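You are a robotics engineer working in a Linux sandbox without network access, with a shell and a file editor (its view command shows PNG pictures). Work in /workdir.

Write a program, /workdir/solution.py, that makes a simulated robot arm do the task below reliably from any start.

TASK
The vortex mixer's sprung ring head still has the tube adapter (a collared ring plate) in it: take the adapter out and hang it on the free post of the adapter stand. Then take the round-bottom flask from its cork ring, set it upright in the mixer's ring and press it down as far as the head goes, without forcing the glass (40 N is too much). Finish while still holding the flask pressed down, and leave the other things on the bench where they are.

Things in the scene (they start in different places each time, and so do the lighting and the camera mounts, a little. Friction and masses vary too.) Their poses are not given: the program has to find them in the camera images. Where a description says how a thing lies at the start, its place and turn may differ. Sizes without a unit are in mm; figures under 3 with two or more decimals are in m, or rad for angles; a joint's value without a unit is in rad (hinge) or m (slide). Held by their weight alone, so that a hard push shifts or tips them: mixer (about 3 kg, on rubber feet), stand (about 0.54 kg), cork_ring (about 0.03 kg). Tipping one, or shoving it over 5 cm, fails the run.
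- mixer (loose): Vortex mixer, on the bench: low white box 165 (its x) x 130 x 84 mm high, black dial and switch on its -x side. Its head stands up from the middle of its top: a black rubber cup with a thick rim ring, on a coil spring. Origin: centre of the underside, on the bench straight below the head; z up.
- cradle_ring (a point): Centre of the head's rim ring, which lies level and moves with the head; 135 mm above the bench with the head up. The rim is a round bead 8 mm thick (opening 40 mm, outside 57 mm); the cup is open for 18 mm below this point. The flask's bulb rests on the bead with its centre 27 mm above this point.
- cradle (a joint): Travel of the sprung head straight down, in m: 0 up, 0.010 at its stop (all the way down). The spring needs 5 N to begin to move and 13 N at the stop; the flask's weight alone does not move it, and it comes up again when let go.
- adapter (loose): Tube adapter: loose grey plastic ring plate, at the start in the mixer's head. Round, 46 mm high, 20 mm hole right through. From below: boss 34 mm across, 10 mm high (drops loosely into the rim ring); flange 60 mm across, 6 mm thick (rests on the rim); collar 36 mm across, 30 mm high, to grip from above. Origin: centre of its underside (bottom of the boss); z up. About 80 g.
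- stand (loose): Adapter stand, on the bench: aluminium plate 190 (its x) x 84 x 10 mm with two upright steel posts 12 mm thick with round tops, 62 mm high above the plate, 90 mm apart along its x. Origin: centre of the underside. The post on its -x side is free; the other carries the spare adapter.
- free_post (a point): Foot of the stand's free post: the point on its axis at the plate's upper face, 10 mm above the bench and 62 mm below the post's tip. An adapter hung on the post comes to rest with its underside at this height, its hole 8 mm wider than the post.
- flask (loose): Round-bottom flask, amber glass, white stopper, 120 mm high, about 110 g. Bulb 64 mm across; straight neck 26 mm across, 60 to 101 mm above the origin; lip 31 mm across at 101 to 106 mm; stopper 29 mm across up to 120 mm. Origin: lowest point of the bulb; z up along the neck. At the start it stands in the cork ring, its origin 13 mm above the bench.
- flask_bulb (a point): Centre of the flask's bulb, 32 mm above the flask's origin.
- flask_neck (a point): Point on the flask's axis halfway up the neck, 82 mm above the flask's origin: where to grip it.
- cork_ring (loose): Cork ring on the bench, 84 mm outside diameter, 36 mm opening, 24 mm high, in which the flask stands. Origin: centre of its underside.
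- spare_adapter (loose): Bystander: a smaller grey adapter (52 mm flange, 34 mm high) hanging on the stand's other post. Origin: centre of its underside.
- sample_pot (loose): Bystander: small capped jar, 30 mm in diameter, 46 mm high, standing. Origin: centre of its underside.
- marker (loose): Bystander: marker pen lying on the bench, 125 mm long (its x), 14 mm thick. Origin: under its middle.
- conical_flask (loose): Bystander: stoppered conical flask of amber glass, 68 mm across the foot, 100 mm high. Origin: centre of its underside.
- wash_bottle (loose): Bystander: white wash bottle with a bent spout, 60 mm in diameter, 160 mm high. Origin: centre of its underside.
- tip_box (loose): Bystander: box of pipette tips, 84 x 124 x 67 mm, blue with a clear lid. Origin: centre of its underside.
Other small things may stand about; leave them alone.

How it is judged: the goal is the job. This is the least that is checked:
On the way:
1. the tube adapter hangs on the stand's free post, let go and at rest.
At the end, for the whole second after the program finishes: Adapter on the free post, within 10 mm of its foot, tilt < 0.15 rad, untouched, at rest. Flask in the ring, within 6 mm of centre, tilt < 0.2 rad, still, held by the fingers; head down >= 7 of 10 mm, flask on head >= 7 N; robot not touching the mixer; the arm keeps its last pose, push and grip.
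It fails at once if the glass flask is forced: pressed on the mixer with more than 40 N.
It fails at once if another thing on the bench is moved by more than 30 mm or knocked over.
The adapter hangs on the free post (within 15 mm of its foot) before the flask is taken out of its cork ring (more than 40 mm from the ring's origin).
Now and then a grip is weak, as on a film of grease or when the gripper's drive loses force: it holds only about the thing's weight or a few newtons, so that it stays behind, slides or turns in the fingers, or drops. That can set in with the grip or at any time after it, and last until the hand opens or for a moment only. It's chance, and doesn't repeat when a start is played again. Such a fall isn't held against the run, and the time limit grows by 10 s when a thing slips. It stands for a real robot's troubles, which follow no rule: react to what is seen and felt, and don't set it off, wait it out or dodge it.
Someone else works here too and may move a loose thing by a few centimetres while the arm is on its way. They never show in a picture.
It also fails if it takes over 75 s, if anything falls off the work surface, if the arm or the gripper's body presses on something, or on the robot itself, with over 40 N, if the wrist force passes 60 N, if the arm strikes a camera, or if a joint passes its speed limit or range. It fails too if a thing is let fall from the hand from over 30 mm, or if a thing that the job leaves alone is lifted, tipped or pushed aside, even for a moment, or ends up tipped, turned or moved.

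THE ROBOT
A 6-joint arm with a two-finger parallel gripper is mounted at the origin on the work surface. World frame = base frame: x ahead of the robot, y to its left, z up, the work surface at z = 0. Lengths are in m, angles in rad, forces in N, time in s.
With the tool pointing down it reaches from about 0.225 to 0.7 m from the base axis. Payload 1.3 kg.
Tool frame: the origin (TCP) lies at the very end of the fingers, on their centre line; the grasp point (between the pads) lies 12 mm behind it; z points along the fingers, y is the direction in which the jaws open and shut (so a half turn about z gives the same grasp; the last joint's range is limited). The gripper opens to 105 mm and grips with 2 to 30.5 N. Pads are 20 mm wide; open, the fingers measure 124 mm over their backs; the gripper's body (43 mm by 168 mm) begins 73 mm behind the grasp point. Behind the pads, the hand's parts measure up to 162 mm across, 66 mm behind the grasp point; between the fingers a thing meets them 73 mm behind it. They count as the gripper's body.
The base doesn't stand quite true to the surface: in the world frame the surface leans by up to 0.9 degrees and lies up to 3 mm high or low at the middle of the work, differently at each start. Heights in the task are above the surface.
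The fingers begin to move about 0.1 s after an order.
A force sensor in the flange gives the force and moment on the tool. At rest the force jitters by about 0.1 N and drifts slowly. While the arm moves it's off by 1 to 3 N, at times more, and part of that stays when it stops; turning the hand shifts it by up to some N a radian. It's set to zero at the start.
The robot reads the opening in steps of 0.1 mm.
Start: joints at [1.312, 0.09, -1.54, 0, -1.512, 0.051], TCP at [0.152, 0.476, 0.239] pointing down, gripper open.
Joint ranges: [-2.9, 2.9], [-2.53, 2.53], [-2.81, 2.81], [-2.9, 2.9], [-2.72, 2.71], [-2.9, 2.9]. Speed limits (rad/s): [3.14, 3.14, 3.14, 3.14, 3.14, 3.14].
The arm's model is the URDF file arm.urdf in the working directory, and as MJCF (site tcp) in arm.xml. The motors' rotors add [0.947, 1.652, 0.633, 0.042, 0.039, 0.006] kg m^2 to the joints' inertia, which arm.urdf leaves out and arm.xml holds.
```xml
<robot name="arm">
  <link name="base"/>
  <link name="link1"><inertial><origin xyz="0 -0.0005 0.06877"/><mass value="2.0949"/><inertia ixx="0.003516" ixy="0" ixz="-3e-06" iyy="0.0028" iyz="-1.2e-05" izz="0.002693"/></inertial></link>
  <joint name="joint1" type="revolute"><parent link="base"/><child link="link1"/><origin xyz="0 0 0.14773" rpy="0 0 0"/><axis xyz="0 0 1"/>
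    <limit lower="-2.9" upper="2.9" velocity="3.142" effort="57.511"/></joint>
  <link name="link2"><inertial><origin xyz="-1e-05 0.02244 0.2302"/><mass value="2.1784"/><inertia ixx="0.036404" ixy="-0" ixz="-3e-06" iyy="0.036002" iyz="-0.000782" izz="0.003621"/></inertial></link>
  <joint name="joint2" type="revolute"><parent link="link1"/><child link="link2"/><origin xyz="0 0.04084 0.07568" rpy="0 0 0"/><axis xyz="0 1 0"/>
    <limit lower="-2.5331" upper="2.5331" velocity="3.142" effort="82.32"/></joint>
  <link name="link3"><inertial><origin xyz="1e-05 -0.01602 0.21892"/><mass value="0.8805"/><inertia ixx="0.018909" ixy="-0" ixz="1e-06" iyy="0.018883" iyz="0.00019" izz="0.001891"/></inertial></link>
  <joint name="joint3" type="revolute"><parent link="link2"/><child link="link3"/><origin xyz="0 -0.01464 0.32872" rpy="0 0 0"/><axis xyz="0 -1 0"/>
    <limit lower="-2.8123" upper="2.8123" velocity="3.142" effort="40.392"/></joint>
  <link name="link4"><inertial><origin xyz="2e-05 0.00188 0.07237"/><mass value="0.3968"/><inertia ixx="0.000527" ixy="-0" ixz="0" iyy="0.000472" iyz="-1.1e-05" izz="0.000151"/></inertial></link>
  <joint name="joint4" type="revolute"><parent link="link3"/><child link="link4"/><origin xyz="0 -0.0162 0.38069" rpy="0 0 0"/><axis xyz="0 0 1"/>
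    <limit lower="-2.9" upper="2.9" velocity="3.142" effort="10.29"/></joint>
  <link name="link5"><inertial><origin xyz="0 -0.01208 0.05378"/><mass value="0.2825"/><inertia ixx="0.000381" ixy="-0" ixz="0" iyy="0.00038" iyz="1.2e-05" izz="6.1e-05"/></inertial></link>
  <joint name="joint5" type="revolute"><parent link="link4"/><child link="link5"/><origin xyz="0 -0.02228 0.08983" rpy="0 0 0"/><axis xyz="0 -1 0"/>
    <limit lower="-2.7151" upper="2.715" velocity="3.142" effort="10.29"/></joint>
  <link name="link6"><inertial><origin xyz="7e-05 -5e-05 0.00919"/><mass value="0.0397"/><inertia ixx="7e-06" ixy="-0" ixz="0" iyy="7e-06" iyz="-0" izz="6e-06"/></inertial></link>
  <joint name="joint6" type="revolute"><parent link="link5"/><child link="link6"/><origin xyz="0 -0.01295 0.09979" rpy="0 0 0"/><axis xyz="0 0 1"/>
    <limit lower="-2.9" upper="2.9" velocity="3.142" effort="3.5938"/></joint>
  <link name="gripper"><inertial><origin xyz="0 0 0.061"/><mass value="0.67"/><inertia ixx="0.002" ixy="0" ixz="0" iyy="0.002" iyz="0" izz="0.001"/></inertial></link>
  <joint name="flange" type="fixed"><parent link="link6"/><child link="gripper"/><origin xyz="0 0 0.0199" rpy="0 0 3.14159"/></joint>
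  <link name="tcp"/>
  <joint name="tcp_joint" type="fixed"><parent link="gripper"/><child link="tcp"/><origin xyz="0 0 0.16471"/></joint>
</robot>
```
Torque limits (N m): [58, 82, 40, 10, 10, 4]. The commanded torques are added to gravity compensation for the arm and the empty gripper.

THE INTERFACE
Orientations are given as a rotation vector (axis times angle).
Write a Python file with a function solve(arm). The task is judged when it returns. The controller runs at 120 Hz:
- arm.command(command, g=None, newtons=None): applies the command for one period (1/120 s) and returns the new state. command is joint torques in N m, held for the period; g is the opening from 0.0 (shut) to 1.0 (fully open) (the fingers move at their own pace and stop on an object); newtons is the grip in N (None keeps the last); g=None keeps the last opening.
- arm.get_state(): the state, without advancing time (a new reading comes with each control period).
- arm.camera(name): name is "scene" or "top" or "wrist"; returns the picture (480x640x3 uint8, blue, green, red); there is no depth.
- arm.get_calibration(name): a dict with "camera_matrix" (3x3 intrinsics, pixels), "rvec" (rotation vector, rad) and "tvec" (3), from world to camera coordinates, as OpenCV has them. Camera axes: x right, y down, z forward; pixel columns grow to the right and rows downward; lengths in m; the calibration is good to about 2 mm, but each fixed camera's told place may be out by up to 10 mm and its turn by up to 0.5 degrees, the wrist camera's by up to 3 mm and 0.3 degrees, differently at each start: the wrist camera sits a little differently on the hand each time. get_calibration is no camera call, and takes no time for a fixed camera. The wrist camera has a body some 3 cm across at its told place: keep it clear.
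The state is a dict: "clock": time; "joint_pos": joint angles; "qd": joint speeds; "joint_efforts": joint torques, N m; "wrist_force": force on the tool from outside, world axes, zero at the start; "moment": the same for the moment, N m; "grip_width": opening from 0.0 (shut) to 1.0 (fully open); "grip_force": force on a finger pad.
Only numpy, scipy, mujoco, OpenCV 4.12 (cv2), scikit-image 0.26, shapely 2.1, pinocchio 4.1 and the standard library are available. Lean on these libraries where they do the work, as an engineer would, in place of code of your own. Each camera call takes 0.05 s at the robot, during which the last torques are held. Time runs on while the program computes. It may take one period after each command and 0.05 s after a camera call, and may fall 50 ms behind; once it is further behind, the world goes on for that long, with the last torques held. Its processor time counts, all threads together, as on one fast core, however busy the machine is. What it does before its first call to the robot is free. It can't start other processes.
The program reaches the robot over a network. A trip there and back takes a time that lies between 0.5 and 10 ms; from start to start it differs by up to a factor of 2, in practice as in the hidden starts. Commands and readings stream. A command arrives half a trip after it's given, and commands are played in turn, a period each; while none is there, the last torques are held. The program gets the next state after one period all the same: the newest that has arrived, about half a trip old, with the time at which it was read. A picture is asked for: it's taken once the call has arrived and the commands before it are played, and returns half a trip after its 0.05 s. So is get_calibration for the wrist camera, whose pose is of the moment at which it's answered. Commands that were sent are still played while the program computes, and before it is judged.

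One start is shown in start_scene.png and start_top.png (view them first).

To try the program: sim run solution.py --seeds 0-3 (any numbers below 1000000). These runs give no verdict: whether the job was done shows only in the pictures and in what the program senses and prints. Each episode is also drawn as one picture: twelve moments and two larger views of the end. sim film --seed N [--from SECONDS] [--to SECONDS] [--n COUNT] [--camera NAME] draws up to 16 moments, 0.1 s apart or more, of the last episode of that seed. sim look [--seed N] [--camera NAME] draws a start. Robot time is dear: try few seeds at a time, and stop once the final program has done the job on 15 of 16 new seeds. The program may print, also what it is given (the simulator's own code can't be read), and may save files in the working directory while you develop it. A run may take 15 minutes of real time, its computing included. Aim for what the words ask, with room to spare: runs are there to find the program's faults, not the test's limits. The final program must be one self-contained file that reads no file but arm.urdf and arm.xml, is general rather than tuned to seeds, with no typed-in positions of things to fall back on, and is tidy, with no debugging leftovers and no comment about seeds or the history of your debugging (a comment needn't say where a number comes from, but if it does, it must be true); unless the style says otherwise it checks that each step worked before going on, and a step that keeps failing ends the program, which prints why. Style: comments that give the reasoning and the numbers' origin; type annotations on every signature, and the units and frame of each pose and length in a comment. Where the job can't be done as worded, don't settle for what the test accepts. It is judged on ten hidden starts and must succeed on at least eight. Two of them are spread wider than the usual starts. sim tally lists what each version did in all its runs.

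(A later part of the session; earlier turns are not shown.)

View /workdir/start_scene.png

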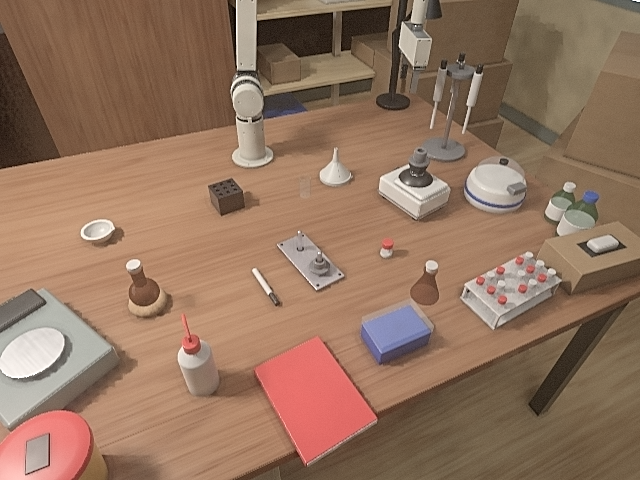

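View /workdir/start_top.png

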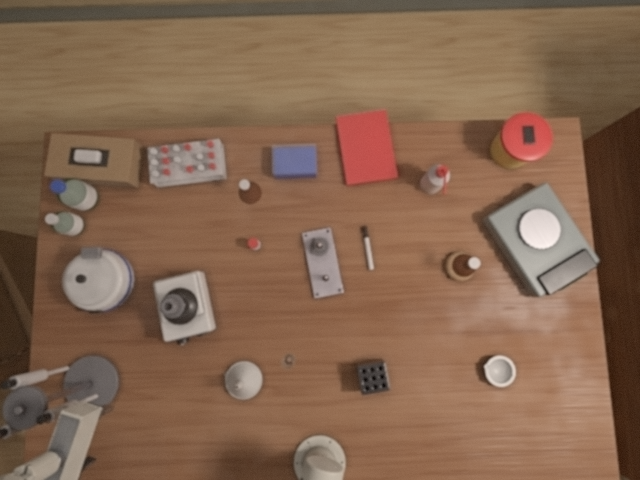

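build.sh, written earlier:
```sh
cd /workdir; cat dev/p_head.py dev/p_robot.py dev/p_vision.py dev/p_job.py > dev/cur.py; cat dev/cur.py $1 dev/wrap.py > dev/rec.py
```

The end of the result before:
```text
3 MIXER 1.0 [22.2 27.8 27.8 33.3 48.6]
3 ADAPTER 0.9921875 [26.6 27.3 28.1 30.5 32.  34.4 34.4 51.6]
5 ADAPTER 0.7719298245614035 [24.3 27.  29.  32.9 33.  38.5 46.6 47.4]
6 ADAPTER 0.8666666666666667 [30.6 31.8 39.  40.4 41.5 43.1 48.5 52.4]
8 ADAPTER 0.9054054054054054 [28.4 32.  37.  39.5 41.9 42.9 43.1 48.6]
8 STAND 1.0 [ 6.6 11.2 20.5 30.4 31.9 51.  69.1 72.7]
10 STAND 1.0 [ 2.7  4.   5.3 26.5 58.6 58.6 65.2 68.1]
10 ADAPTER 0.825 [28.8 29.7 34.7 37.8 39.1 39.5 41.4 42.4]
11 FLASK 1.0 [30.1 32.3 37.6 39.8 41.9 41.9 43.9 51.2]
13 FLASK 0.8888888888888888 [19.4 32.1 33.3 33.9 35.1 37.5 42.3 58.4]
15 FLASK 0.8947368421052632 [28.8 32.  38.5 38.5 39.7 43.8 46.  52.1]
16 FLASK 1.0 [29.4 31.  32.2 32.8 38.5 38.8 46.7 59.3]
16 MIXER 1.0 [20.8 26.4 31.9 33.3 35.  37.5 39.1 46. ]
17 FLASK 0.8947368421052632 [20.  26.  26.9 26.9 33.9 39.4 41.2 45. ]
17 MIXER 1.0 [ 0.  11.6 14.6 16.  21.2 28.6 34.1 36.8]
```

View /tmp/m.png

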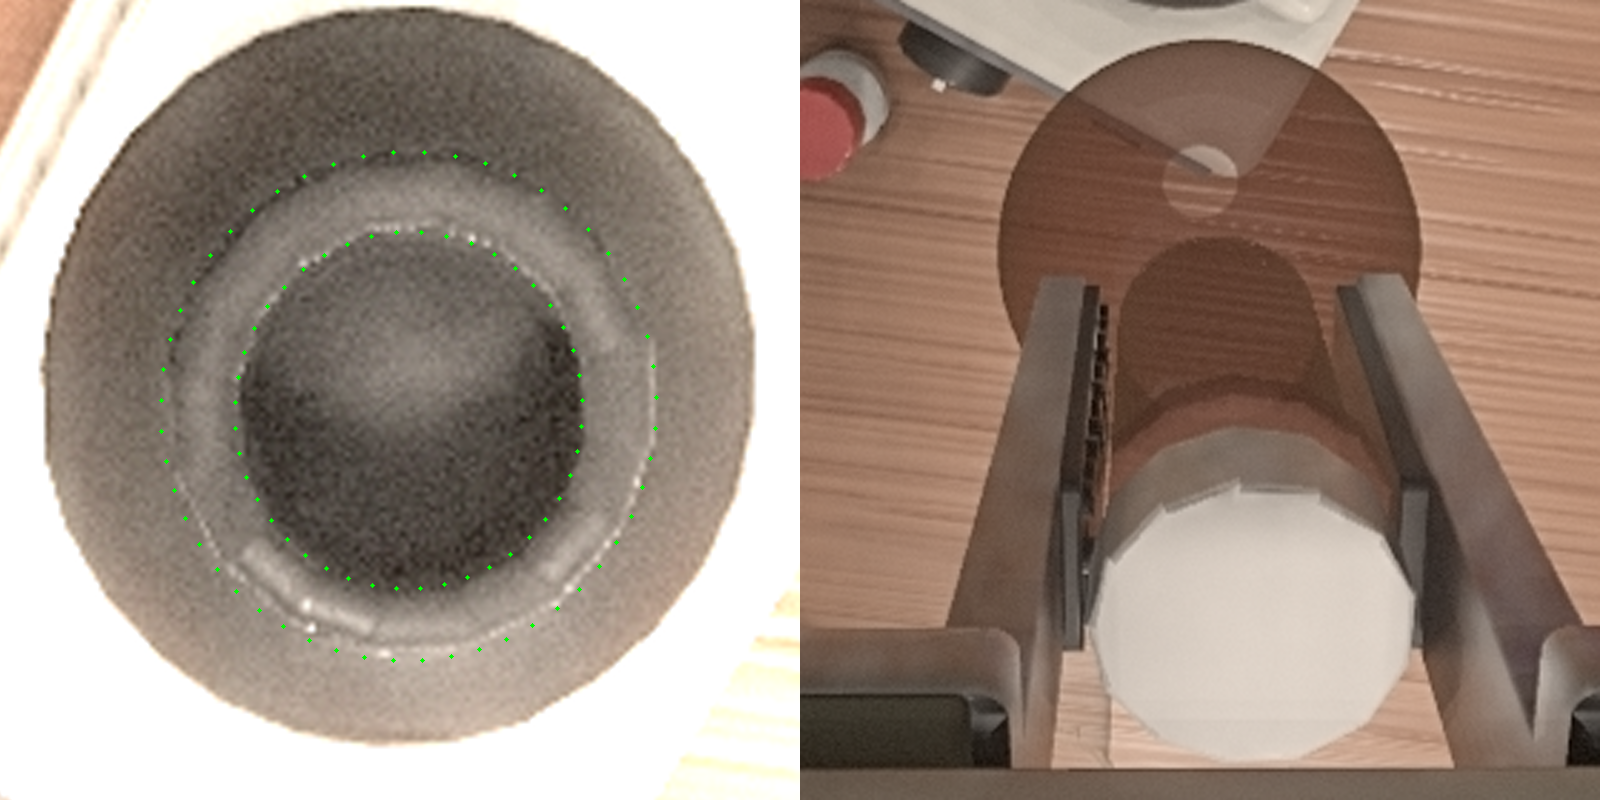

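```bash
cd /workdir; python - <<'E'
import re
def sub(path,a,b,n=1):
    s=open(path).read(); assert s.count(a)>=1,(path,a); open(path,'w').write(s.replace(a,b))
H,Rb,V='dev/p_head.py','dev/p_robot.py','dev/p_vision.py'
sub(H,"from collections.abc import Callable, Sequence","from collections.abc import Callable, Iterator, Sequence")
sub(H,"from scipy.optimize import least_squares\n","from scipy.optimize import least_squares\nfrom scipy.spatial.transform import Rotation\n")
sub(H,'''def heading(''','''def turn_between(start: Array, end: Array) -> Array:
    """Rotation vector (rad, parent axes) that takes the axes `start` to the axes `end`."""
    return Rotation.from_matrix(end @ start.T).as_rotvec()


def heading(''')
sub(H,'''    def along(self''','''    def shifted(self, offset: Array) -> Pose:
        return Pose(self.p + offset, self.R)

    def swung(self, turn: Array, pivot: Array) -> Pose:
        """Turned by the rotation vector `turn` (rad) about `pivot` (m), both in the parent."""
        matrix = rotation(turn)
        return Pose(pivot + matrix @ (self.p - pivot), matrix @ self.R)

    def along(self''')
sub(H,'''@ np.diag([1.0, -1.0, -1.0]))
''','''@ np.diag([1.0, -1.0, -1.0]))


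def hand_for(thing: Pose, in_hand: Pose, yaw: float) -> Pose:
    """World pose of the tool that puts a round thing's origin and axis at the world pose
    `thing`, when it sits at `in_hand` (tool frame). Its spin is free, and is used to line
    the jaws up as they are in hand_down(..., yaw)."""
    def axes(axis: Array, jaws: Array) -> Array:
        across = np.cross(jaws, axis)
        across /= np.linalg.norm(across)
        return np.c_[across, np.cross(axis, across), axis]
    matrix = (axes(thing.R[:, 2], heading(yaw - np.pi / 2))
              @ axes(in_hand.R[:, 2], np.array([0.0, 1.0, 0.0])).T)
    return Pose(thing.p - matrix @ in_hand.p, matrix)
''')
sub(Rb,'''            turn = tool.R @ now.R.T
            error = np.r_[tool.p - now.p, (turn - turn.T)[[2, 0, 1], [1, 2, 0]] / 2]
''','''            error = np.r_[tool.p - now.p, turn_between(now.R, tool.R)]
''')
sub(Rb,'''        q_goal = self.joint_angles(goal, self.q_goal)
        torque = self.jacobian()[:3].T @ self.push
''','''        self.track_joints(self.joint_angles(goal, self.q_goal))

    def track_joints(self, q_goal: Array) -> None:
        """One period of computed-torque control towards the joint angles `q_goal` (rad)."""
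        goal = self.kinematics(q_goal)
        torque = self.jacobian()[:3].T @ self.push
''')
sub(Rb,'"""One period of computed-torque control towards the world tool pose `goal`."""','"""One period of control towards the world tool pose `goal`."""')
s=open(Rb).read()
s=s.replace("            self.track(self.goal)\n","            self.track_joints(self.q_goal)\n")
i=s.index("    def plan(self"); j=s.index("    def halt(")
s=s[:i]+'''    def in_range(self, angles: Array) -> bool:
        """Whether joint angles (rad), one set or many, keep clear of the joints' ends."""
        return bool(np.all(np.abs(angles) < self.model.jnt_range[:, 1] - JOINT_MARGIN))

    def plan(self, goal: Pose, q: Array) -> Array:
        """Joint angles (rad) along a straight path from `q` to the world tool pose `goal`.

        The hand turns the way round that keeps the joints in range.
        """
        start = self.kinematics(q)
        short = turn_between(start.R, goal.R)
        angle = np.linalg.norm(short)
        for turn in [short, short * (1 - 2 * np.pi / angle)] if angle > 0.5 else [short]:
            step, angles = np.r_[goal.p - start.p, turn], [q]
            for progress in np.linspace(0.0, 1.0, 17)[1:]:
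                angles.append(self.joint_angles(start.nudged(progress * step), angles[-1]))
            if self.in_range(np.array(angles)):
                return np.array(angles)
        raise Setback(f"a joint would leave its range on the way to {goal.p.round(3)}")

    def follow(self, angles: Array, speed: float = 0.6, limit: float = BUMP_FORCE) -> None:
        """Run through evenly spaced joint angles (rad) with minimum jerk, the TCP at up to
        `speed` (m/s). Gives up if the force on the hand changes by more than `limit` (N)."""
        points = [self.kinematics(q).p for q in angles]
        length = np.linalg.norm(np.diff(points, axis=0), axis=1).sum()
        sweep = np.abs(np.diff(angles, axis=0)).max() * (len(angles) - 1)
        # A minimum-jerk move peaks at 1.875 length / T in speed and 5.77 length / T^2 in
        # acceleration, which is kept to 2 m/s^2 for the tool and 8 rad/s^2 for a joint.
        duration = max(0.2, 1.875 * length / speed, 1.875 * sweep / JOINT_SPEED,
                       np.sqrt(5.77 * length / 2.0), np.sqrt(5.77 * sweep / 8.0))
        u = np.linspace(0.0, 1.0, int(duration / DT) + 2)[1:]
        path = CubicSpline(np.linspace(0.0, 1.0, len(angles)), angles)
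        baseline = self.force.copy()
        for q in path(u ** 3 * (10 - 15 * u + 6 * u * u)):
            self.track_joints(q)
            if np.linalg.norm(self.force - baseline) > limit:
                self.halt()
                raise Setback(f"the hand met something at {self.tool.p.round(3)}")
            baseline += (self.force - baseline) * DT / 1.0      # follows the sensor's drift

    def move(self, goal: Pose, speed: float = 0.6, limit: float = BUMP_FORCE) -> None:
        """Go straight to the world tool pose `goal`; `speed` and `limit` as in follow."""
        self.follow(self.plan(goal, self.q_goal), speed, limit)

'''+s[j:]
s=s.replace("self.move(Pose(self.goal.p + offset, self.goal.R), speed, limit)","self.move(self.goal.shifted(offset), speed, limit)").replace("self.track(Pose(start.p - UP * speed * DT * period, start.R))","self.track(start.shifted(-UP * speed * DT * period))")
s=s.replace("        self.force += 0.35","        if self.opening > 0.01:\n            self.last_full = self.tool.p\n        self.force += 0.35")
s=s.replace("        self.grip_goal = 20.0 ","        self.last_full = self.goal.p       # m, world: TCP when the jaws were last not shut\n        self.grip_goal = 20.0 ")
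open(Rb,'w').write(s)
sub(H,"from scipy.ndimage","from scipy.interpolate import CubicSpline\nfrom scipy.ndimage")

s=open(V).read()
s=s.replace('''    edges: Callable[[Array], list[Edge]]
''','''    edges: Callable[[Array], list[Edge]]
    # Share of the outline that must lie on edges for a fit to be believed. It is set
    # between what right and wrong fits reach in wrist pictures.
    trust: float
''')
s=s.replace('''int(24 + 1000 * radius)''','''int(40 + 800 * radius)''')
i=s.index("def adapter_edges"); j=s.index("def stand_edges")
s=s[:i]+'''def flanks(low: float, high: float, radius: float, layer: int, sign: int, eye: Array) -> list[Edge]:
    """Silhouette from `eye` (m, thing frame) of a cylinder from z = `low` to `high` (m).

    Seen nearly end on, the flanks are too short to be of use, and are left out.
    """
    distance = np.hypot(eye[0], eye[1])
    if distance < 0.3 * abs(eye[2] - high) + radius:
        return []
    sides = [heading(bearing(eye) + s * np.arccos(radius / distance)) for s in (-1, 1)]
    return [line(radius * side + low * UP, radius * side + high * UP, side, layer, sign)
            for side in sides]


def adapter_edges(eye: Array) -> list[Edge]:
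    """Flange, collar, boss and hole. The edges are chamfered, so the radii were measured."""
    edges = [circle(0.016, 0.0296, LIGHT, 0), circle(0.010, 0.0298, LIGHT, 0),
             *flanks(0.019, 0.043, COLLAR_WIDTH / 2, LIGHT, 0, eye)]
    if eye[2] > ADAPTER_HEIGHT:
        edges += [circle(ADAPTER_HEIGHT, 0.0172, LIGHT, 0), circle(ADAPTER_HEIGHT, 0.0102, LIGHT, +1)]
    else:
        edges += [circle(ADAPTER_HEIGHT, 0.0178, LIGHT, 0), circle(0.0, 0.0166, LIGHT, 0)]
        edges += [circle(0.0, 0.0102, LIGHT, +1)] if eye[2] < 0 else []
    return edges


'''+s[j:]
i=s.index("def flask_edges"); j=s.index("# ------",i)
s=s[:i]+'''def flask_edges(eye: Array) -> list[Edge]:
    """The white stopper (twelve-sided: 14.3 mm is its measured mean radius), neck and bulb."""
    return [circle(FLASK_HEIGHT, 0.0143, LIGHT, -1), ball(BULB_RADIUS, BULB_RADIUS, LIGHT, 0, eye),
            *flanks(0.064, 0.098, NECK_WIDTH / 2, LIGHT, 0, eye),
            *flanks(0.108, 0.118, 0.0143, WARMTH, +1, eye)]


MIXER = Shape(mixer_edges, 0.75)
STAND = Shape(stand_edges, 0.8)
ADAPTER = Shape(adapter_edges, 0.55, [(0.0, 0.017), (0.0099, 0.017), (0.01, 0.03), (0.016, 0.03),
                                      (0.0161, 0.018), (ADAPTER_HEIGHT, 0.018)])
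FLASK = Shape(flask_edges, 0.62, [(BULB_RADIUS * (1 - np.cos(a)), BULB_RADIUS * np.sin(a))
                                  for a in np.linspace(0.0, 2.72, 14)]
              + [(0.1, 0.013), (0.101, 0.0155), (0.106, 0.0155), (FLASK_HEIGHT, 0.0145)])


'''+s[j:]
s=s.replace("FLASK_IN_CORK = ","NECK_WIDTH = 0.026           # m\nFLASK_IN_CORK = ",1)
s=s.replace("DOME_RADIUS = 0.0489","DOME_RADIUS = 0.0487")
s=s.replace("for y in (-0.003, 0.012)]","for y in (-0.002, 0.012)]").replace("for y in (-0.003, 0.018)]","for y in (-0.002, 0.018)]")
s=s.replace("from, about every 4 mm","")
s=s.replace("/ 0.004) + 2","/ 0.003) + 2").replace("about every 4 mm","about every 3 mm")
i=s.index("EDGE_CONTRAST =")
s=s[:i]+'''EDGE_CONTRAST = 0.015        # log units per pixel: a step of about 4 %, above the noise


@dataclass(frozen=True)
class Fit:
    pose: Pose               # world pose of the thing
    mount: Pose              # pose of the camera on its carrier
    support: float           # share of the visible outline within 1.5 pixels of an edge


def outline(view: View, camera: Pose, shape: Shape,
            pose: Pose) -> Iterator[tuple[Edge, Array, Array, Array]]:
    """Each edge of a thing at the world pose `pose`, seen from the world pose `camera`: the
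    edge, its visible points (m, thing frame), their pixels and their outward unit normals."""
    eye = pose.to_local(camera.p)
    for edge in shape.edges(eye):
        pixels, ahead, out = (view.project(pose.to_parent(edge.points + 1e-4 * offset), camera)
                              for offset in (0.0, edge.tangents, edge.outward))
        normals = (ahead - pixels)[:, ::-1] * [1, -1]
        normals /= np.linalg.norm(normals, axis=1, keepdims=True) + 1e-12
        normals *= np.sign(np.sum((out - pixels) * normals, axis=1, keepdims=True))
        seen = view.is_clear(pixels) & ~shape.hides(edge.points, eye)
        yield edge, edge.points[seen], pixels[seen], normals[seen]


def match_edges(view: View, camera: Pose, shape: Shape, pose: Pose,
                reach: float) -> tuple[Array, ...]:
    """Search up to `reach` (pixels) across the outline of a thing at the world pose `pose`.

    Returns the outline's points (m, thing frame), the edge pixels found for them, the
    search directions and the edges' contrast.
    """
    steps = np.arange(-reach - 0.5, reach + 0.6, 0.5)
    found = []
    for edge, points, pixels, normals in outline(view, camera, shape, pose):
        # Three scan lines side by side: an edge that runs along the outline shows in all
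        # of them alike, while wood grain that crosses it does not.
        aside = np.multiply.outer([-1.5, 0.0, 1.5], normals[:, ::-1] * [1, -1])
        probes = (pixels + aside)[:, :, None] + steps[:, None] * normals[:, None]
        slopes = np.gradient(map_coordinates(view.layers[edge.layer], probes.T[::-1], order=1,
                                             mode="nearest").T, 0.5, axis=2)
        slope = slopes.mean(axis=0)
        slope = (edge.sign * slope if edge.sign else np.abs(slope)) - slopes.std(axis=0)
        # The root keeps a strong edge further off from outweighing a fair one close by.
        merit = np.sqrt(np.maximum(slope, 0)) * (1 - 0.5 * (steps / (reach + 1)) ** 2)
        peak, rows = merit[:, 1:-1].argmax(axis=1) + 1, np.arange(len(pixels))
        before, top, after = (slope[rows, peak + k] for k in (-1, 0, 1))
        vertex = 0.5 * (before - after) / np.minimum(before - 2 * top + after, -1e-9)
        offsets = steps[peak] + 0.5 * np.clip(vertex, -1, 1)
        found.append((points, pixels + offsets[:, None] * normals, normals, top))
    return tuple(np.concatenate(part) for part in zip(*found))


def fit(views: Sequence[View], shape: Shape, guess: Pose, doubt: Array,
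        mount_doubt: Array = np.zeros((6, 6)), reach: float = 8.0) -> Fit:
    """Pose of a thing that best explains the edges in `views`, all from one camera.

    The columns of `doubt` are the ways in which the world pose `guess` may be out, as steps
    for Pose.nudged of one standard deviation; `mount_doubt` is the same for the camera's
    mount. The search for edges narrows from `reach` (pixels) as the fit closes in.
    """
    basis = block_diag(doubt, mount_doubt)
    basis = basis[:, basis.any(axis=0)]

    def poses(x: Array) -> tuple[Pose, Pose]:
        step = basis @ x
        return guess.nudged(step[:6]), views[0].mount.nudged(step[6:])

    def misses(x: Array, matches: list[tuple[Array, ...]]) -> Array:
        """Distance (pixels) from each outline point to its edge; NaN where there is none."""
        pose, mount = poses(x)
        parts = []
        for view, (points, pixels, normals, contrast) in zip(views, matches):
            offsets = view.project(pose.to_parent(points), view.carrier @ mount) - pixels
            parts.append(np.where(contrast > EDGE_CONTRAST, np.sum(offsets * normals, 1), np.nan))
        return np.concatenate(parts)

    def residuals(x: Array, matches: list[tuple[Array, ...]], soft: float) -> Array:
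        """Misses under a Cauchy loss, so that wrong edges lose their pull, and the prior."""
        miss = np.nan_to_num(misses(x, matches))
        return np.r_[np.sign(miss) * soft * np.sqrt(np.log1p((miss / soft) ** 2)), x]

    x = np.zeros(basis.shape[1])
    for width in np.maximum(reach * 0.65 ** np.arange(5), 2.5):
        pose, mount = poses(x)
        matches = [match_edges(view, view.carrier @ mount, shape, pose, width) for view in views]
        x = least_squares(residuals, x, args=(matches, width / 4), method="lm", xtol=1e-3,
                          max_nfev=6 * (len(x) + 1)).x
    close = np.abs(misses(x, matches)) < 1.5
    return Fit(*poses(x), close.sum() / max(len(close), 25))     # a scrap of outline is no proof


def search(view: View, shape: Shape, guesses: Sequence[Pose], span: float, doubt: Array) -> Fit:
    """Best fit near any of the world poses `guesses`, or up to `span` (m) to their side.

    Each guess's outline is slid over the picture and scored by how well the gradients line
    up with its normals, whatever their strength; the best few are then fitted.
    """
    units = []
    for layer in view.layers:
        smooth = cv2.GaussianBlur(layer, (0, 0), 1.5)
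        gradient = cv2.Sobel(smooth, -1, 1, 0, scale=1 / 8) + 1j * cv2.Sobel(smooth, -1, 0, 1, scale=1 / 8)
        units.append(gradient / (np.abs(gradient) + EDGE_CONTRAST / 2) * view.clear)
    camera, candidates = view.camera, []
    for guess in guesses:
        centre = guess.along(0.03)
        pixel_size = camera.to_local(centre)[2] / view.matrix[0, 0]
        cells = int(span / pixel_size / 3)
        shifts = 3 * np.mgrid[-cells:cells + 1, -cells:cells + 1].reshape(2, -1).T
        score, count = np.zeros(len(shifts)), 0
        for edge, _, pixels, normals in outline(view, camera, shape, guess):
            column, row = (pixels[::2].round().astype(int) + shifts[:, None]).T
            along = units[edge.layer].take(row * view.clear.shape[1] + column, mode="clip").T
            along = along * (normals[::2] @ [1, -1j])
            across = along.real * edge.sign if edge.sign else np.abs(along.real)
            score += np.sum(across - np.abs(along.imag), axis=1)
            count += len(normals[::2])
        # The shift in the picture stands for a level shift of the thing.
        pixel = view.project(centre) + shifts[score.argmax()]
        ray = camera.R @ np.linalg.solve(view.matrix, np.r_[pixel, 1.0])
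        moved = camera.p + ray * (centre[2] - camera.p[2]) / ray[2]
        candidates.append((score.max() / max(count, 20), guess.shifted(moved - centre)))
    candidates.sort(key=lambda candidate: -candidate[0])
    return max((fit([view], shape, guess, doubt) for _, guess in candidates[:5]),
               key=lambda found: found.support)


'''
s=s.replace('''    def facing_spare''','''    def clutter(self, z: float) -> Array:
        """Map of what is not bare wood, drawn as if it all stood `z` (m) high."""
        warmth = self.view.layers[WARMTH]
        vivid = (warmth < -0.15) | (self.view.log[..., 2] - self.view.log[..., 1] > 0.7)
        return self.ring_mean(self.at(np.maximum(self.grey, vivid), z), 0.0, 0.015)

    def newcomers(self, before: View, colour: Array, radius: float) -> Iterator[Array]:
        """World points (m) on the bench, likeliest first, where patches of `colour` about
        `radius` (m) in size have appeared since the picture `before`."""
        change = np.clip(np.abs(self.view.log - before.log).max(axis=2) / 0.15 - 0.5, 0, 1)
        score = self.ring_mean(self.at(change * colour, 0.03), 0.0, radius)
        for _ in range(3):
            point, _ = self.best(score, 0.0)
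            score[np.hypot(self.x - point[0], self.y - point[1]) < 0.06] = 0.0
            yield point

    def facing_spare''')
open(V,'w').write(s)
sub(H,"from scipy.ndimage","from scipy.linalg import block_diag\nfrom scipy.ndimage")
E
cat > dev/p_job.py <<'E'
# ---------------------------------------------------------------------------------------
# The two things that are handled
# ---------------------------------------------------------------------------------------

# How far a guess may be out (one standard deviation): shifts in m, then turns in rad.
# The bench itself may be 3 mm high or low and lean by 0.9 degrees, hence the heights.
MIXER_DOUBT = np.diag([0.01, 0.01, 0.004, 0.0, 0.0, 0.0])
STAND_DOUBT = np.diag([0.01, 0.01, 0.004, 0.0, 0.0, 0.1])
LOOSE_DOUBT = np.diag([0.01, 0.01, 0.004, 0.04, 0.04, 0.04])
MOUNT_DOUBT = np.diag([0.002, 0.002, 0.002, 0.003, 0.003, 0.003])     # tool axes
HELD_DOUBT = np.diag([0.003, 0.001, 0.003, 0.004, 0.03, 0.0])         # tool axes: pads fix the rest


@dataclass(frozen=True, eq=False)
class Item:
    """A round thing to be picked up. Heights are in m, along its axis from its origin."""
    name: str
    shape: Shape
    height: float
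    width: float             # m, where it is gripped; the pads sink in by about 1 mm
    tips: float              # height of the fingertips in a grip from above
    waist: float             # height at which the pads cross it in a grip from the side
    seat: float              # m, mixer frame: its origin when it stands in the mixer's ring
    pivot: float             # height of the point about which it leans in a ring
    lying_tilt: float        # rad, of its axis when it lies on its side
    lying_height: float      # m, of `pivot` above what it then lies on

    def grip(self, lean: float) -> Pose:
        """Its pose in the tool frame, gripped with its top leaning `lean` (rad) to the camera."""
        axes = rotation([0.0, np.pi - lean, 0.0])
        if lean == 0.0:
            return Pose(self.tips * UP, axes)
        return Pose(-0.01 * UP - self.waist * axes[:, 2], axes)      # fingertips 10 mm past it

    def leaning(self, home: Pose, tilts: Sequence[float], count: int) -> list[Pose]:
        """World poses leaning from `home` by each of `tilts` (rad), in `count` directions."""
        return [home.swung(tilt * heading(2 * np.pi * k / count), home.along(self.pivot))
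                for tilt in tilts for k in range(count)]

    def fallen(self, point: Array) -> list[Pose]:
        """World poses in which it may have come to rest on the surface at `point` (m)."""
        lying = upright(point + (self.lying_height - self.pivot) * UP)
        return [upright(point), *self.leaning(lying, [self.lying_tilt], 24)]


# The fingertips stop 5 mm above the adapter's flange, and 12 mm past the flask's grip point.
# On its side the adapter rests on flange and collar, the flask on bulb and stopper; the
# tilts and heights follow from their radii.
TUBE_ADAPTER = Item("adapter", ADAPTER, ADAPTER_HEIGHT, COLLAR_WIDTH, tips=0.021, waist=0.033,
                    seat=ADAPTER_SEAT, pivot=0.016, lying_tilt=1.95, lying_height=0.028)
ROUND_FLASK = Item("flask", FLASK, FLASK_HEIGHT, 0.029, tips=0.070, waist=0.082,
                   seat=FLASK_SEAT, pivot=BULB_RADIUS, lying_tilt=1.77, lying_height=BULB_RADIUS)


# ---------------------------------------------------------------------------------------
# The job
# ---------------------------------------------------------------------------------------

ATTEMPTS = 5
CRUISE_HEIGHT = 0.21         # m, of the fingertips: the adapter in the mixer reaches 0.175
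CARRY_HEIGHT = 0.18          # m, of a carried thing's underside: the wash bottle is 0.16 high
APPROACH_OPENING = 0.075     # m: some 20 mm to spare on each side of collar and neck
GRIP_FORCE = 30.0            # N, near the most there is: the press goes through friction
PRESS_FORCE = 20.0           # N: well over the spring's 13 N at the stop, half of too much
SLIP = 0.004                 # m; smaller shifts in the fingers are near the fits' own scatter
SIDE_LEAN = 1.4              # rad: in a side grip the hand stays 10 degrees above level


class Job:
    """What is known of the bench, and the steps of the task. All poses are in the world
    frame, except `in_hand` and `mount`, which are in the tool frame."""

    def __init__(self, arm: Any) -> None:
        self.arm, self.robot = arm, Robot(arm)
        self.matrix, camera = self.calibration("wrist")
        self.mount = self.robot.tool.inverse() @ camera
        # The start is close to the tall things at the bench's end. Turned a little away
        # from them and drawn in, the arm still leaves the top camera a free view.
        aside = bearing(self.robot.goal.p) - 0.3
        self.parked = hand_down(at_height(0.42 * heading(aside), 0.28), aside)
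        self.held: Item | None = None
        self.in_hand = upright(np.zeros(3))
        self.first = self.overview = self.top_plan()
        self.mixer = self.first.find_mixer()
        self.stand = self.first.facing_spare(self.first.find_plate(np.arange(24) * np.pi / 24))
        self.cork = self.first.find_flask()      # the flask's pose in its cork ring
        self.last_seen = {TUBE_ADAPTER: self.mixer.p, ROUND_FLASK: self.cork.p}

    def run(self) -> None:
        for step in (self.calibrate, self.move_adapter, self.move_flask):
            for attempt in range(ATTEMPTS):
                try:
                    if attempt:
                        self.back_off()
                    step()
                    break
                except Setback as setback:
                    print(f"{self.robot.clock:.1f} s, {step.__name__}: {setback}")
            else:
                print(f"Giving up: {step.__name__} failed {ATTEMPTS} times.")
                self.robot.rest()
                return
        print(f"{self.robot.clock:.1f} s: adapter hung up, flask held down in the mixer's head.")

    # ----- seeing -----

    def calibration(self, name: str) -> tuple[Array, Pose]:
        """A camera's intrinsic matrix (pixels) and told world pose."""
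        told = self.arm.get_calibration(name)
        world = Pose(np.ravel(told["tvec"]), rotation(told["rvec"]))
        return np.array(told["camera_matrix"]), world.inverse()

    def top_plan(self) -> Plan:
        """The bench in front of the robot, as the top camera sees it now."""
        self.robot.rest()
        matrix, camera = self.calibration("top")
        view = View(self.arm.camera("top"), matrix, upright(np.zeros(3)), camera)
        return Plan(view, np.array([0.0, -0.75]), np.array([0.9, 0.75]), 0.003)

    def look(self) -> View:
        """A wrist picture at rest. A held thing is measured in it and then masked."""
        self.robot.rest()
        image = self.arm.camera("wrist")
        self.robot.state = self.arm.get_state()
        view = View(image, self.matrix, self.robot.tool, self.mount)
        view.mask_hand(self.robot.opening)
        if self.held:
            self.measure_held(view, self.held)
            view.mask_thing(self.held.shape, view.carrier @ self.in_hand)
        return view

    def measure_held(self, view: View, item: Item) -> None:
        """Bring `in_hand` up to date: in a weak grip a thing slides, swings or drops out."""
        self.check_held()
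        tool = view.carrier
        guess, doubt = tool @ self.in_hand, block_diag(tool.R, tool.R) @ HELD_DOUBT
        found = fit([view], item.shape, guess, doubt)
        if found.support < item.shape.trust + 0.1:
            guesses = [guess.shifted(-slide * UP).swung(swing * tool.R[:, 1], tool.along(-0.012))
                       for slide in np.arange(-0.012, 0.05, 0.006)
                       for swing in (0.0, -0.12, 0.12, -0.3, 0.3)]
            other = search(view, item.shape, guesses, 0.004, doubt)
            found = other if other.support > found.support + 0.05 else found
        if found.support >= item.shape.trust:
            self.in_hand = tool.inverse() @ found.pose
        # Otherwise the jaws' width says it is still there, and touch has to do the rest.

    def check_held(self) -> None:
        """Raise a setback if the jaws have shut on nothing."""
        if self.held and self.robot.opening < 0.015:
            item, self.held = self.held, None
            self.last_seen[item] = self.robot.last_full
            raise Setback(f"the {item.name} has slipped out of the fingers")

    @staticmethod
    def nearby(view: View, point: Array) -> Plan:
        """Plan of a wrist picture around a world point (m)."""
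        plan = Plan(view, point[:2] - 0.2, point[:2] + 0.2, 0.002)
        plan.allowed &= np.hypot(plan.x - point[0], plan.y - point[1]) < 0.1
        return plan

    def measure_mixer(self, view: View) -> None:
        found = fit([view], MIXER, self.mixer, MIXER_DOUBT)
        if found.support < 0.9:
            guess = self.nearby(view, self.mixer.p).find_mixer().shifted(self.mixer.p[2] * UP)
            found = max(found, search(view, MIXER, [guess], 0.02, MIXER_DOUBT),
                        key=lambda each: each.support)
        if found.support < MIXER.trust:
            raise Setback("the mixer is not to be seen where it was")
        self.mixer = found.pose

    def measure_stand(self, view: View) -> None:
        found = fit([view], STAND, self.stand, STAND_DOUBT)
        if found.support < 0.93:
            yaws = bearing(self.stand.R[:, 0]) + np.linspace(-0.6, 0.6, 15)
            guess = self.nearby(view, self.stand.p).find_plate(yaws).shifted(self.stand.p[2] * UP)
            found = max(found, search(view, STAND, [guess], 0.02, STAND_DOUBT),
                        key=lambda each: each.support)
        if found.support < STAND.trust:
            raise Setback("the stand is not to be seen where it was")
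        self.stand = found.pose

    def measure_loose(self, view: View, item: Item, guess: Pose) -> Pose:
        """World pose of a thing at `guess`, or leaning or a few centimetres away from there."""
        found = fit([view], item.shape, guess, LOOSE_DOUBT)
        if found.support < item.shape.trust + 0.1:
            guesses = [guess, *item.leaning(guess, (0.25, 0.55), 8)]
            other = search(view, item.shape, guesses, 0.06, LOOSE_DOUBT)
            found = other if other.support > found.support + 0.05 else found
        if found.support < item.shape.trust:
            raise Setback(f"the {item.name} is not to be seen where it was")
        self.last_seen[item] = found.pose.p
        return found.pose

    @property
    def post(self) -> Pose:
        """World pose of the adapter when it hangs on the free post."""
        return upright(self.stand.to_parent(POST_FOOT))

    def in_ring(self, item: Item) -> Pose:
        """World pose of a thing that stands in the mixer's ring, head up."""
        return upright(self.mixer.along(item.seat))

    def look_down_on(self, point: Array, yaw: float | None = None) -> View:
        """A wrist picture from 0.1 m or more above the world point `point` (m), the fingers
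        drawn back so that the camera, 74 mm off their axis, looks nearly straight down."""
        yaw = bearing(point) if yaw is None else yaw
        above = at_height(point, max(point[2] + 0.1, CRUISE_HEIGHT)) - 0.04 * heading(yaw)
        self.travel(hand_down(above, yaw))
        return self.look()

    def find(self, item: Item) -> Pose:
        """World pose of a thing that is not in the hand: in one of its places, or fallen."""
        self.robot.opening_goal = APPROACH_OPENING
        places = ["ring", "post" if item is TUBE_ADAPTER else "cork"]
        places.sort(key=lambda place: level_distance(self.place(item, place).p, self.last_seen[item]))
        if level_distance(self.place(item, places[0]).p, self.last_seen[item]) < 0.06:
            with suppress(Setback):
                return self.find_in(item, places.pop(0))
        self.travel(self.parked)
        plan = self.overview = self.top_plan()
        colour = plan.grey if item is TUBE_ADAPTER else np.maximum(plan.amber, plan.white)
        for point in plan.newcomers(self.first.view, colour, 0.028):
            on_mixer = level_distance(point, self.mixer.p) < 0.1
            view = self.look_down_on(point)
            guesses = [pose for z in ([0.0, DOME_HEIGHT] if on_mixer else [0.0])
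                       for pose in item.fallen(point + z * UP)]
            found = search(view, item.shape, guesses, 0.05, LOOSE_DOUBT)
            if found.support >= item.shape.trust:
                self.last_seen[item] = found.pose.p
                return found.pose
        for place in places:
            with suppress(Setback):
                return self.find_in(item, place)
        raise Setback(f"the {item.name} is nowhere to be seen")

    def place(self, item: Item, name: str) -> Pose:
        """World pose of a thing in the mixer's "ring", on the "post" or in the "cork" ring."""
        return {"ring": self.in_ring(item), "post": self.post, "cork": self.cork}[name]

    def find_in(self, item: Item, place: str) -> Pose:
        """World pose of a thing in the named place, which is itself measured again first."""
        view = self.look_down_on(self.place(item, place).along(item.height))
        if place == "ring":
            # A flask in the ring hides some of the dome; the mixer is then taken as it was.
            with suppress(Setback):
                self.measure_mixer(view)
        elif place == "post":
            self.measure_stand(view)
        else:
            self.cork = self.nearby(view, self.cork.p).find_flask()
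        return self.measure_loose(view, item, self.place(item, place))

    # ----- moving about -----

    def safe_height(self) -> float:
        """Height (m) of the TCP at which the hand and what it holds pass over everything."""
        if not self.held:
            return CRUISE_HEIGHT
        tool = self.robot.goal
        thing = tool @ self.in_hand
        lowest = min(thing.along(z)[2] - radius * np.sin(thing.tilt)
                     for z, radius in self.held.shape.profile)
        return CARRY_HEIGHT + tool.p[2] - lowest

    def rise(self, limit: float = BUMP_FORCE) -> None:
        """Go straight up to the safe height, if below it."""
        climb = self.safe_height() - self.robot.goal.p[2]
        if climb > 0.003:
            self.robot.move(within_reach(self.robot.goal.shifted(climb * UP)), 0.3, limit)

    def travel(self, goal: Pose) -> None:
        """Take the tool to the world pose `goal`, or to the safe height above it."""
        self.rise()
        self.check_held()
        climb = max(self.safe_height() - goal.p[2], 0.0)
        self.robot.move(within_reach(goal.shifted(climb * UP)))
        self.check_held()

    def back_off(self) -> None:
        """After a setback: get up and clear, keeping hold of whatever is in the hand."""
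        self.robot.push = np.zeros(3)
        with suppress(Setback):
            self.check_held()
        self.rise(limit=2 * BUMP_FORCE)      # the force of a contact falls away as the hand lifts
        if not self.held and self.robot.goal.R[2, 2] > -0.6:
            self.swing_down()

    def clear_yaw(self, point: Array, yaws: Array, reach: float, z: float) -> float:
        """Of `yaws` (rad, best first), the one at which the hand above the world point
        `point` covers least clutter at height `z`, out to `reach` along the jaws (both m)."""
        plan = self.overview
        clutter = plan.clutter(z)
        footprint = np.array([(x, side * y, 0.0) for x in (-0.02, 0.0, 0.02) for side in (-1, 1)
                              for y in np.linspace(0.6, 1.0, 3) * reach])
        costs = []
        for rank, yaw in enumerate(yaws):
            cells = (hand_down(point, yaw).to_parent(footprint)[:, :2]
                     - [plan.x[0, 0], plan.y[0, 0]]) / plan.cell
            costs.append(map_coordinates(clutter, cells.T, order=1).mean() + 0.01 * rank)
        return float(yaws[np.argmin(costs)])

    # ----- picking up and putting down -----

    def pick(self, item: Item, pose: Pose) -> None:
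        """Grip a thing seen at the world pose `pose`, lift it a little and check the grip."""
        robot = self.robot
        # The hand tilts by up to 0.55 rad to follow the thing; the rest is lean in the grip.
        lean = 0.0 if pose.tilt < 0.55 else min(pose.tilt - 0.3, SIDE_LEAN)
        if pose.tilt > SIDE_LEAN + 0.75:
            raise Setback(f"the {item.name} lies upside down, and cannot be turned over")
        grip = item.grip(lean)
        yaws = bearing(pose.p) + np.array([0.0, 0.4, -0.4, 0.8, -0.8, 1.2, -1.2, 1.6])
        tips = pose.along(item.tips)
        yaw = self.clear_yaw(tips, yaws, 0.055, tips[2]) if tips[2] < 0.12 else yaws[0]

        def grasp(pose: Pose) -> Pose:
            if lean:
                return hand_for(pose, grip, self.side_yaw(pose))
            if pose.tilt < 0.06:             # no more than the fit's scatter
                pose = upright(pose.along(item.tips) - item.tips * UP)
            return hand_for(pose, grip, yaw)

        standoff = 0.05 if lean else item.height - item.tips + 0.02
        for approach in range(4):
            hover = grasp(pose)
            hover = Pose(hover.along(-standoff), hover.R)
            if not approach and level_distance(hover.p, robot.goal.p) > 0.06 or lean:
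                self.travel(hover)
            robot.move(hover, 0.3)
            before, pose = pose, self.measure_loose(self.look(), item, pose)
            if np.linalg.norm(pose.along(item.tips) - before.along(item.tips)) < 0.006:
                break
        else:
            raise Setback(f"the {item.name} does not keep still")
        robot.move(grasp(pose), 0.12, limit=7.0)
        before, pose = pose, self.measure_loose(self.look(), item, pose)
        if level_distance(pose.along(item.tips), before.along(item.tips)) > 0.005:
            raise Setback(f"the {item.name} has been moved")

        robot.set_jaws(0.0, GRIP_FORCE)
        width, force = robot.opening, robot.state["grip_force"]
        if abs(width - item.width) > 0.006 or force < 0.6 * GRIP_FORCE:
            robot.set_jaws(APPROACH_OPENING, GRIP_FORCE)
            raise Setback(f"a poor grip on the {item.name}: {width * 1e3:.0f} mm, {force:.0f} N")
        self.held, self.in_hand = item, robot.tool.inverse() @ pose
        gripped, start = self.in_hand, robot.goal
        robot.shift(0.02 * UP, 0.15)
        self.look()
        slip = np.linalg.norm(self.in_hand.along(item.tips) - gripped.along(item.tips))
        if slip > SLIP or robot.state["grip_force"] < 0.6 * GRIP_FORCE:
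            # It is still over its place: set it back, so as not to carry it in a weak grip.
            gap = (robot.goal @ self.in_hand).p[2] - (start @ gripped).p[2]
            robot.feel_down(max(gap, 0.0), 0.04, 4.0)
            self.let_go()
            raise Setback(f"a weak grip on the {item.name}: it slid by {slip * 1e3:.0f} mm")

    def side_yaw(self, pose: Pose) -> float:
        """Yaw (rad) of a side grip on a thing at the world pose `pose`."""
        return bearing(pose.R[:, 2])

    def let_go(self) -> None:
        """Open the jaws on a thing that has been set down."""
        self.last_seen[self.held] = (self.robot.tool @ self.in_hand).p
        self.held = None
        self.robot.set_jaws(APPROACH_OPENING, GRIP_FORCE)

    def bring_over(self, target: Callable[[], Pose], measure: Callable[[View], None],
                   yaw: float, clearance: float) -> None:
        """Hold the thing upright `clearance` (m) above the world pose `target()`, which
        `measure` updates from each picture, until one confirms that it is lined up."""
        self.travel(hand_for(target(), self.in_hand, yaw).shifted(-0.03 * heading(yaw)))
        measure(self.look())
        for _ in range(4):
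            self.robot.move(hand_for(target().shifted(clearance * UP), self.in_hand, yaw), 0.3)
            measure(self.look())
            if level_distance((self.robot.tool @ self.in_hand).p, target().p) < 0.004:
                return
        raise Setback(f"the {self.held.name} cannot be lined up with its place")

    def set_down(self, target: Pose, yaw: float) -> None:
        """Lower the held thing onto its support at the world pose `target`, by touch."""
        robot = self.robot
        robot.move(hand_for(target.shifted(0.007 * UP), self.in_hand, yaw), 0.12, limit=6.0)
        robot.hold(0.05)
        touched = robot.feel_down(0.013, 0.02, 2.5)
        self.check_held()
        if not touched:
            # In a weak grip it slides up the pads instead of pushing back; a look will tell.
            before = self.in_hand
            self.look()
            if np.linalg.norm(self.in_hand.p - before.p) < 0.003:
                raise Setback(f"the {self.held.name} found no support")

    def stand_in_ring(self) -> None:
        """Stand a thing that is held from the side in the mixer's ring, and let go of it."""
        raise Setback("todo")

    def swing_down(self) -> None:
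        pass

    def take(self, item: Item, pose: Pose) -> None:
        """Get a thing seen at the world pose `pose` into a grip from above."""
        self.pick(item, pose)

    # ----- the steps -----

    def calibrate(self) -> None:
        """Correct the wrist camera's told mount. Seen from three sides the mixer's dome must
        come out in one place, which it does only if the mount is right."""
        if level_distance(self.robot.goal.p, self.parked.p) < 0.2:
            self.robot.move(self.parked)
        views = []
        for turn in (1.0, 0.0, -1.0):
            top = self.mixer.along(ADAPTER_SEAT + ADAPTER_HEIGHT - 0.02)
            views.append(self.look_down_on(top, bearing(top) + turn))
            self.measure_mixer(views[-1])
        found = fit(views, MIXER, self.mixer, MIXER_DOUBT, MOUNT_DOUBT)
        if found.support < 0.85 or np.linalg.norm(found.mount.p - self.mount.p) > 0.007:
            raise Setback("the three views of the mixer disagree")
        self.mixer, self.mount = found.pose, found.mount
        self.last_seen[TUBE_ADAPTER] = self.mixer.p

    def hangs(self, adapter: Pose) -> bool:
        """Whether the adapter, at that world pose, is on the free post and all the way down."""
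        offset = adapter.p - self.post.p
        return np.hypot(*offset[:2]) < 0.008 and abs(offset[2]) < 0.008 and adapter.tilt < 0.15

    def move_adapter(self) -> None:
        robot = self.robot
        if not self.held:
            adapter = self.find(TUBE_ADAPTER)
            if self.hangs(adapter):
                return
            self.take(TUBE_ADAPTER, adapter)
        # With the jaws along the plate the hand's body hardly overhangs it, and the camera
        # sees all of it; turning towards the spare keeps the view if a neighbour is close.
        turns = np.array([1.57, -1.57, 1.1, -1.1, 0.6, -0.6, 0.0])
        yaw = self.clear_yaw(self.post.p, bearing(self.stand.R[:, 0]) + turns, 0.1, 0.11)
        self.bring_over(lambda: self.post, self.measure_stand, yaw, POST_HEIGHT + 0.015)
        robot.move(hand_for(self.post.shifted((POST_HEIGHT + 0.008) * UP), self.in_hand, yaw))
        self.set_down(self.post, yaw)
        self.measure_stand(self.look())
        if not self.hangs(robot.tool @ self.in_hand):
            raise Setback("the adapter has missed the post")
        self.let_go()
        robot.shift(0.09 * UP)
        view = self.look()
        self.measure_stand(view)
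        if not self.hangs(self.measure_loose(view, TUBE_ADAPTER, self.post)):
            raise Setback("the adapter has not stayed on the post")

    def move_flask(self) -> None:
        robot = self.robot
        if not self.held:
            self.take(ROUND_FLASK, self.find(ROUND_FLASK))
        yaw = bearing(self.mixer.p)
        if level_distance((robot.tool @ self.in_hand).p, self.mixer.p) > 0.004:
            self.bring_over(lambda: self.in_ring(ROUND_FLASK), self.measure_mixer, yaw, 0.02)
        seat = self.in_ring(ROUND_FLASK)
        if np.linalg.norm(self.in_hand.p - ROUND_FLASK.grip(0.0).p) > 0.012:
            self.set_down(seat, yaw)
            self.let_go()
            raise Setback("the flask has slid in the fingers, and is gripped again in the ring")
        robot.move(hand_for(seat.shifted(0.005 * UP), self.in_hand, yaw), 0.1, limit=6.0)
        robot.hold(0.15)
        self.press(seat)

    def press(self, seat: Pose) -> None:
        """Press the flask, held just above the world pose `seat`, down to the head's stop."""
        robot = self.robot
        free, gripped = robot.force.copy(), self.in_hand

        def load() -> float:
            """Force (N) of the flask on the head."""
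            return float(robot.force[2] - free[2])

        def depth() -> float:
            """How far (m) the head is down, provided that the flask has not slid."""
            return float(seat.p[2] - (robot.tool @ gripped).p[2])

        def creep(speed: float) -> None:
            """One period at `speed` (m/s, up), with the load fed forward to keep the arm stiff."""
            robot.push += (-max(load(), 0.0) * UP - robot.push) * DT / 0.1
            robot.track(robot.goal.shifted(speed * DT * UP))

        # The stop is hard (about 40 N/mm, measured), so the last stretch is taken slowly.
        deadline = robot.clock + 5.0
        while load() < PRESS_FORCE and depth() < HEAD_TRAVEL + 0.006 and robot.clock < deadline:
            creep(-0.012 if load() < 10.0 else -0.004)
        robot.halt()
        robot.hold(0.2)
        try:
            view = self.look()
            self.measure_mixer(view)
            flask = view.carrier @ self.in_hand
            robot.hold(0.1)
            robot.rest()
            off_centre = level_distance(flask.along(BULB_RADIUS), self.mixer.p)
            report = (f"{load():.1f} N, {depth() * 1e3:.1f} mm down, "
                      f"{off_centre * 1e3:.1f} mm off centre, tilt {flask.tilt:.2f} rad")
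            if not (15.0 < load() < 30.0 and abs(depth() - HEAD_TRAVEL) < 0.005
                    and off_centre < 0.005 and flask.tilt < 0.12
                    and robot.state["grip_force"] > 0.6 * GRIP_FORCE):
                raise Setback(f"the press is not right: {report}")
            print(f"Pressed: {report}.")
        except Setback:
            # The spring would throw the flask if it were let go of with the head down.
            deadline = robot.clock + 2.0
            while load() > 2.0 and robot.clock < deadline:
                creep(0.012)
            robot.push = np.zeros(3)
            robot.halt()
            if self.held and level_distance((robot.tool @ self.in_hand).p, self.mixer.p) < 0.008:
                self.let_go()
            raise


def solve(arm: Any) -> None:
    Job(arm).run()
E
sed -i 's/^from dataclasses import/from contextlib import suppress\nfrom dataclasses import/' dev/p_head.py
sh dev/build.sh; cat > /tmp/a.py <<'E'
import sys,pickle,glob,time; sys.path.insert(0,'dev')
from show import *
R=pickle.load(open('data/r220094904.pkl','rb'))
F={(f['v'][-1],f['shape']):f for f in R['fits']}
rng=np.random.default_rng(0); ims=[]
for (i,s),f in F.items():
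    if i in (3,4,5,6,8,10,11,13,15,16,17):
        v=getview(R,i); v.clear=f['clear']; p=Pose(*f['pose']); out=[]; sh=getattr(cur,s)
        D=dict(MIXER=MIXER_DOUBT,STAND=STAND_DOUBT).get(s,LOOSE_DOUBT)
        t=time.process_time(); r0=fit([v],sh,p,D); t1=time.process_time()
        r1=search(v,sh,[p.shifted(np.array([.02,-.02,0]))],.05,D); t2=time.process_time()
        for k in range(8):
            a=rng.uniform(0,7); g=p.nudged(np.r_[heading(a)*rng.uniform(.012,.04),0,0,0]); r=fit([v],sh,g,D)
            if np.linalg.norm(r.pose.p-p.p)>.004: out.append(r.support*100)
        print(i,s,'%.2f %.2f'%(r0.support,r1.support),(r0.pose.p-p.p)*1e3,(r1.pose.p-p.p)*1e3,r0.pose.R[:2,2]*1e3,np.sort(out),'%.3f %.3f'%(t1-t,t2-t1))
        if s in('ADAPTER','FLASK'): ims.append(cv2.resize(draw(v,sh,r0.pose)[130:480,170:520],None,fx=1.5,fy=1.5))
sheet(ims,w=4)
E
OMP_NUM_THREADS=1 python /tmp/a.py
```

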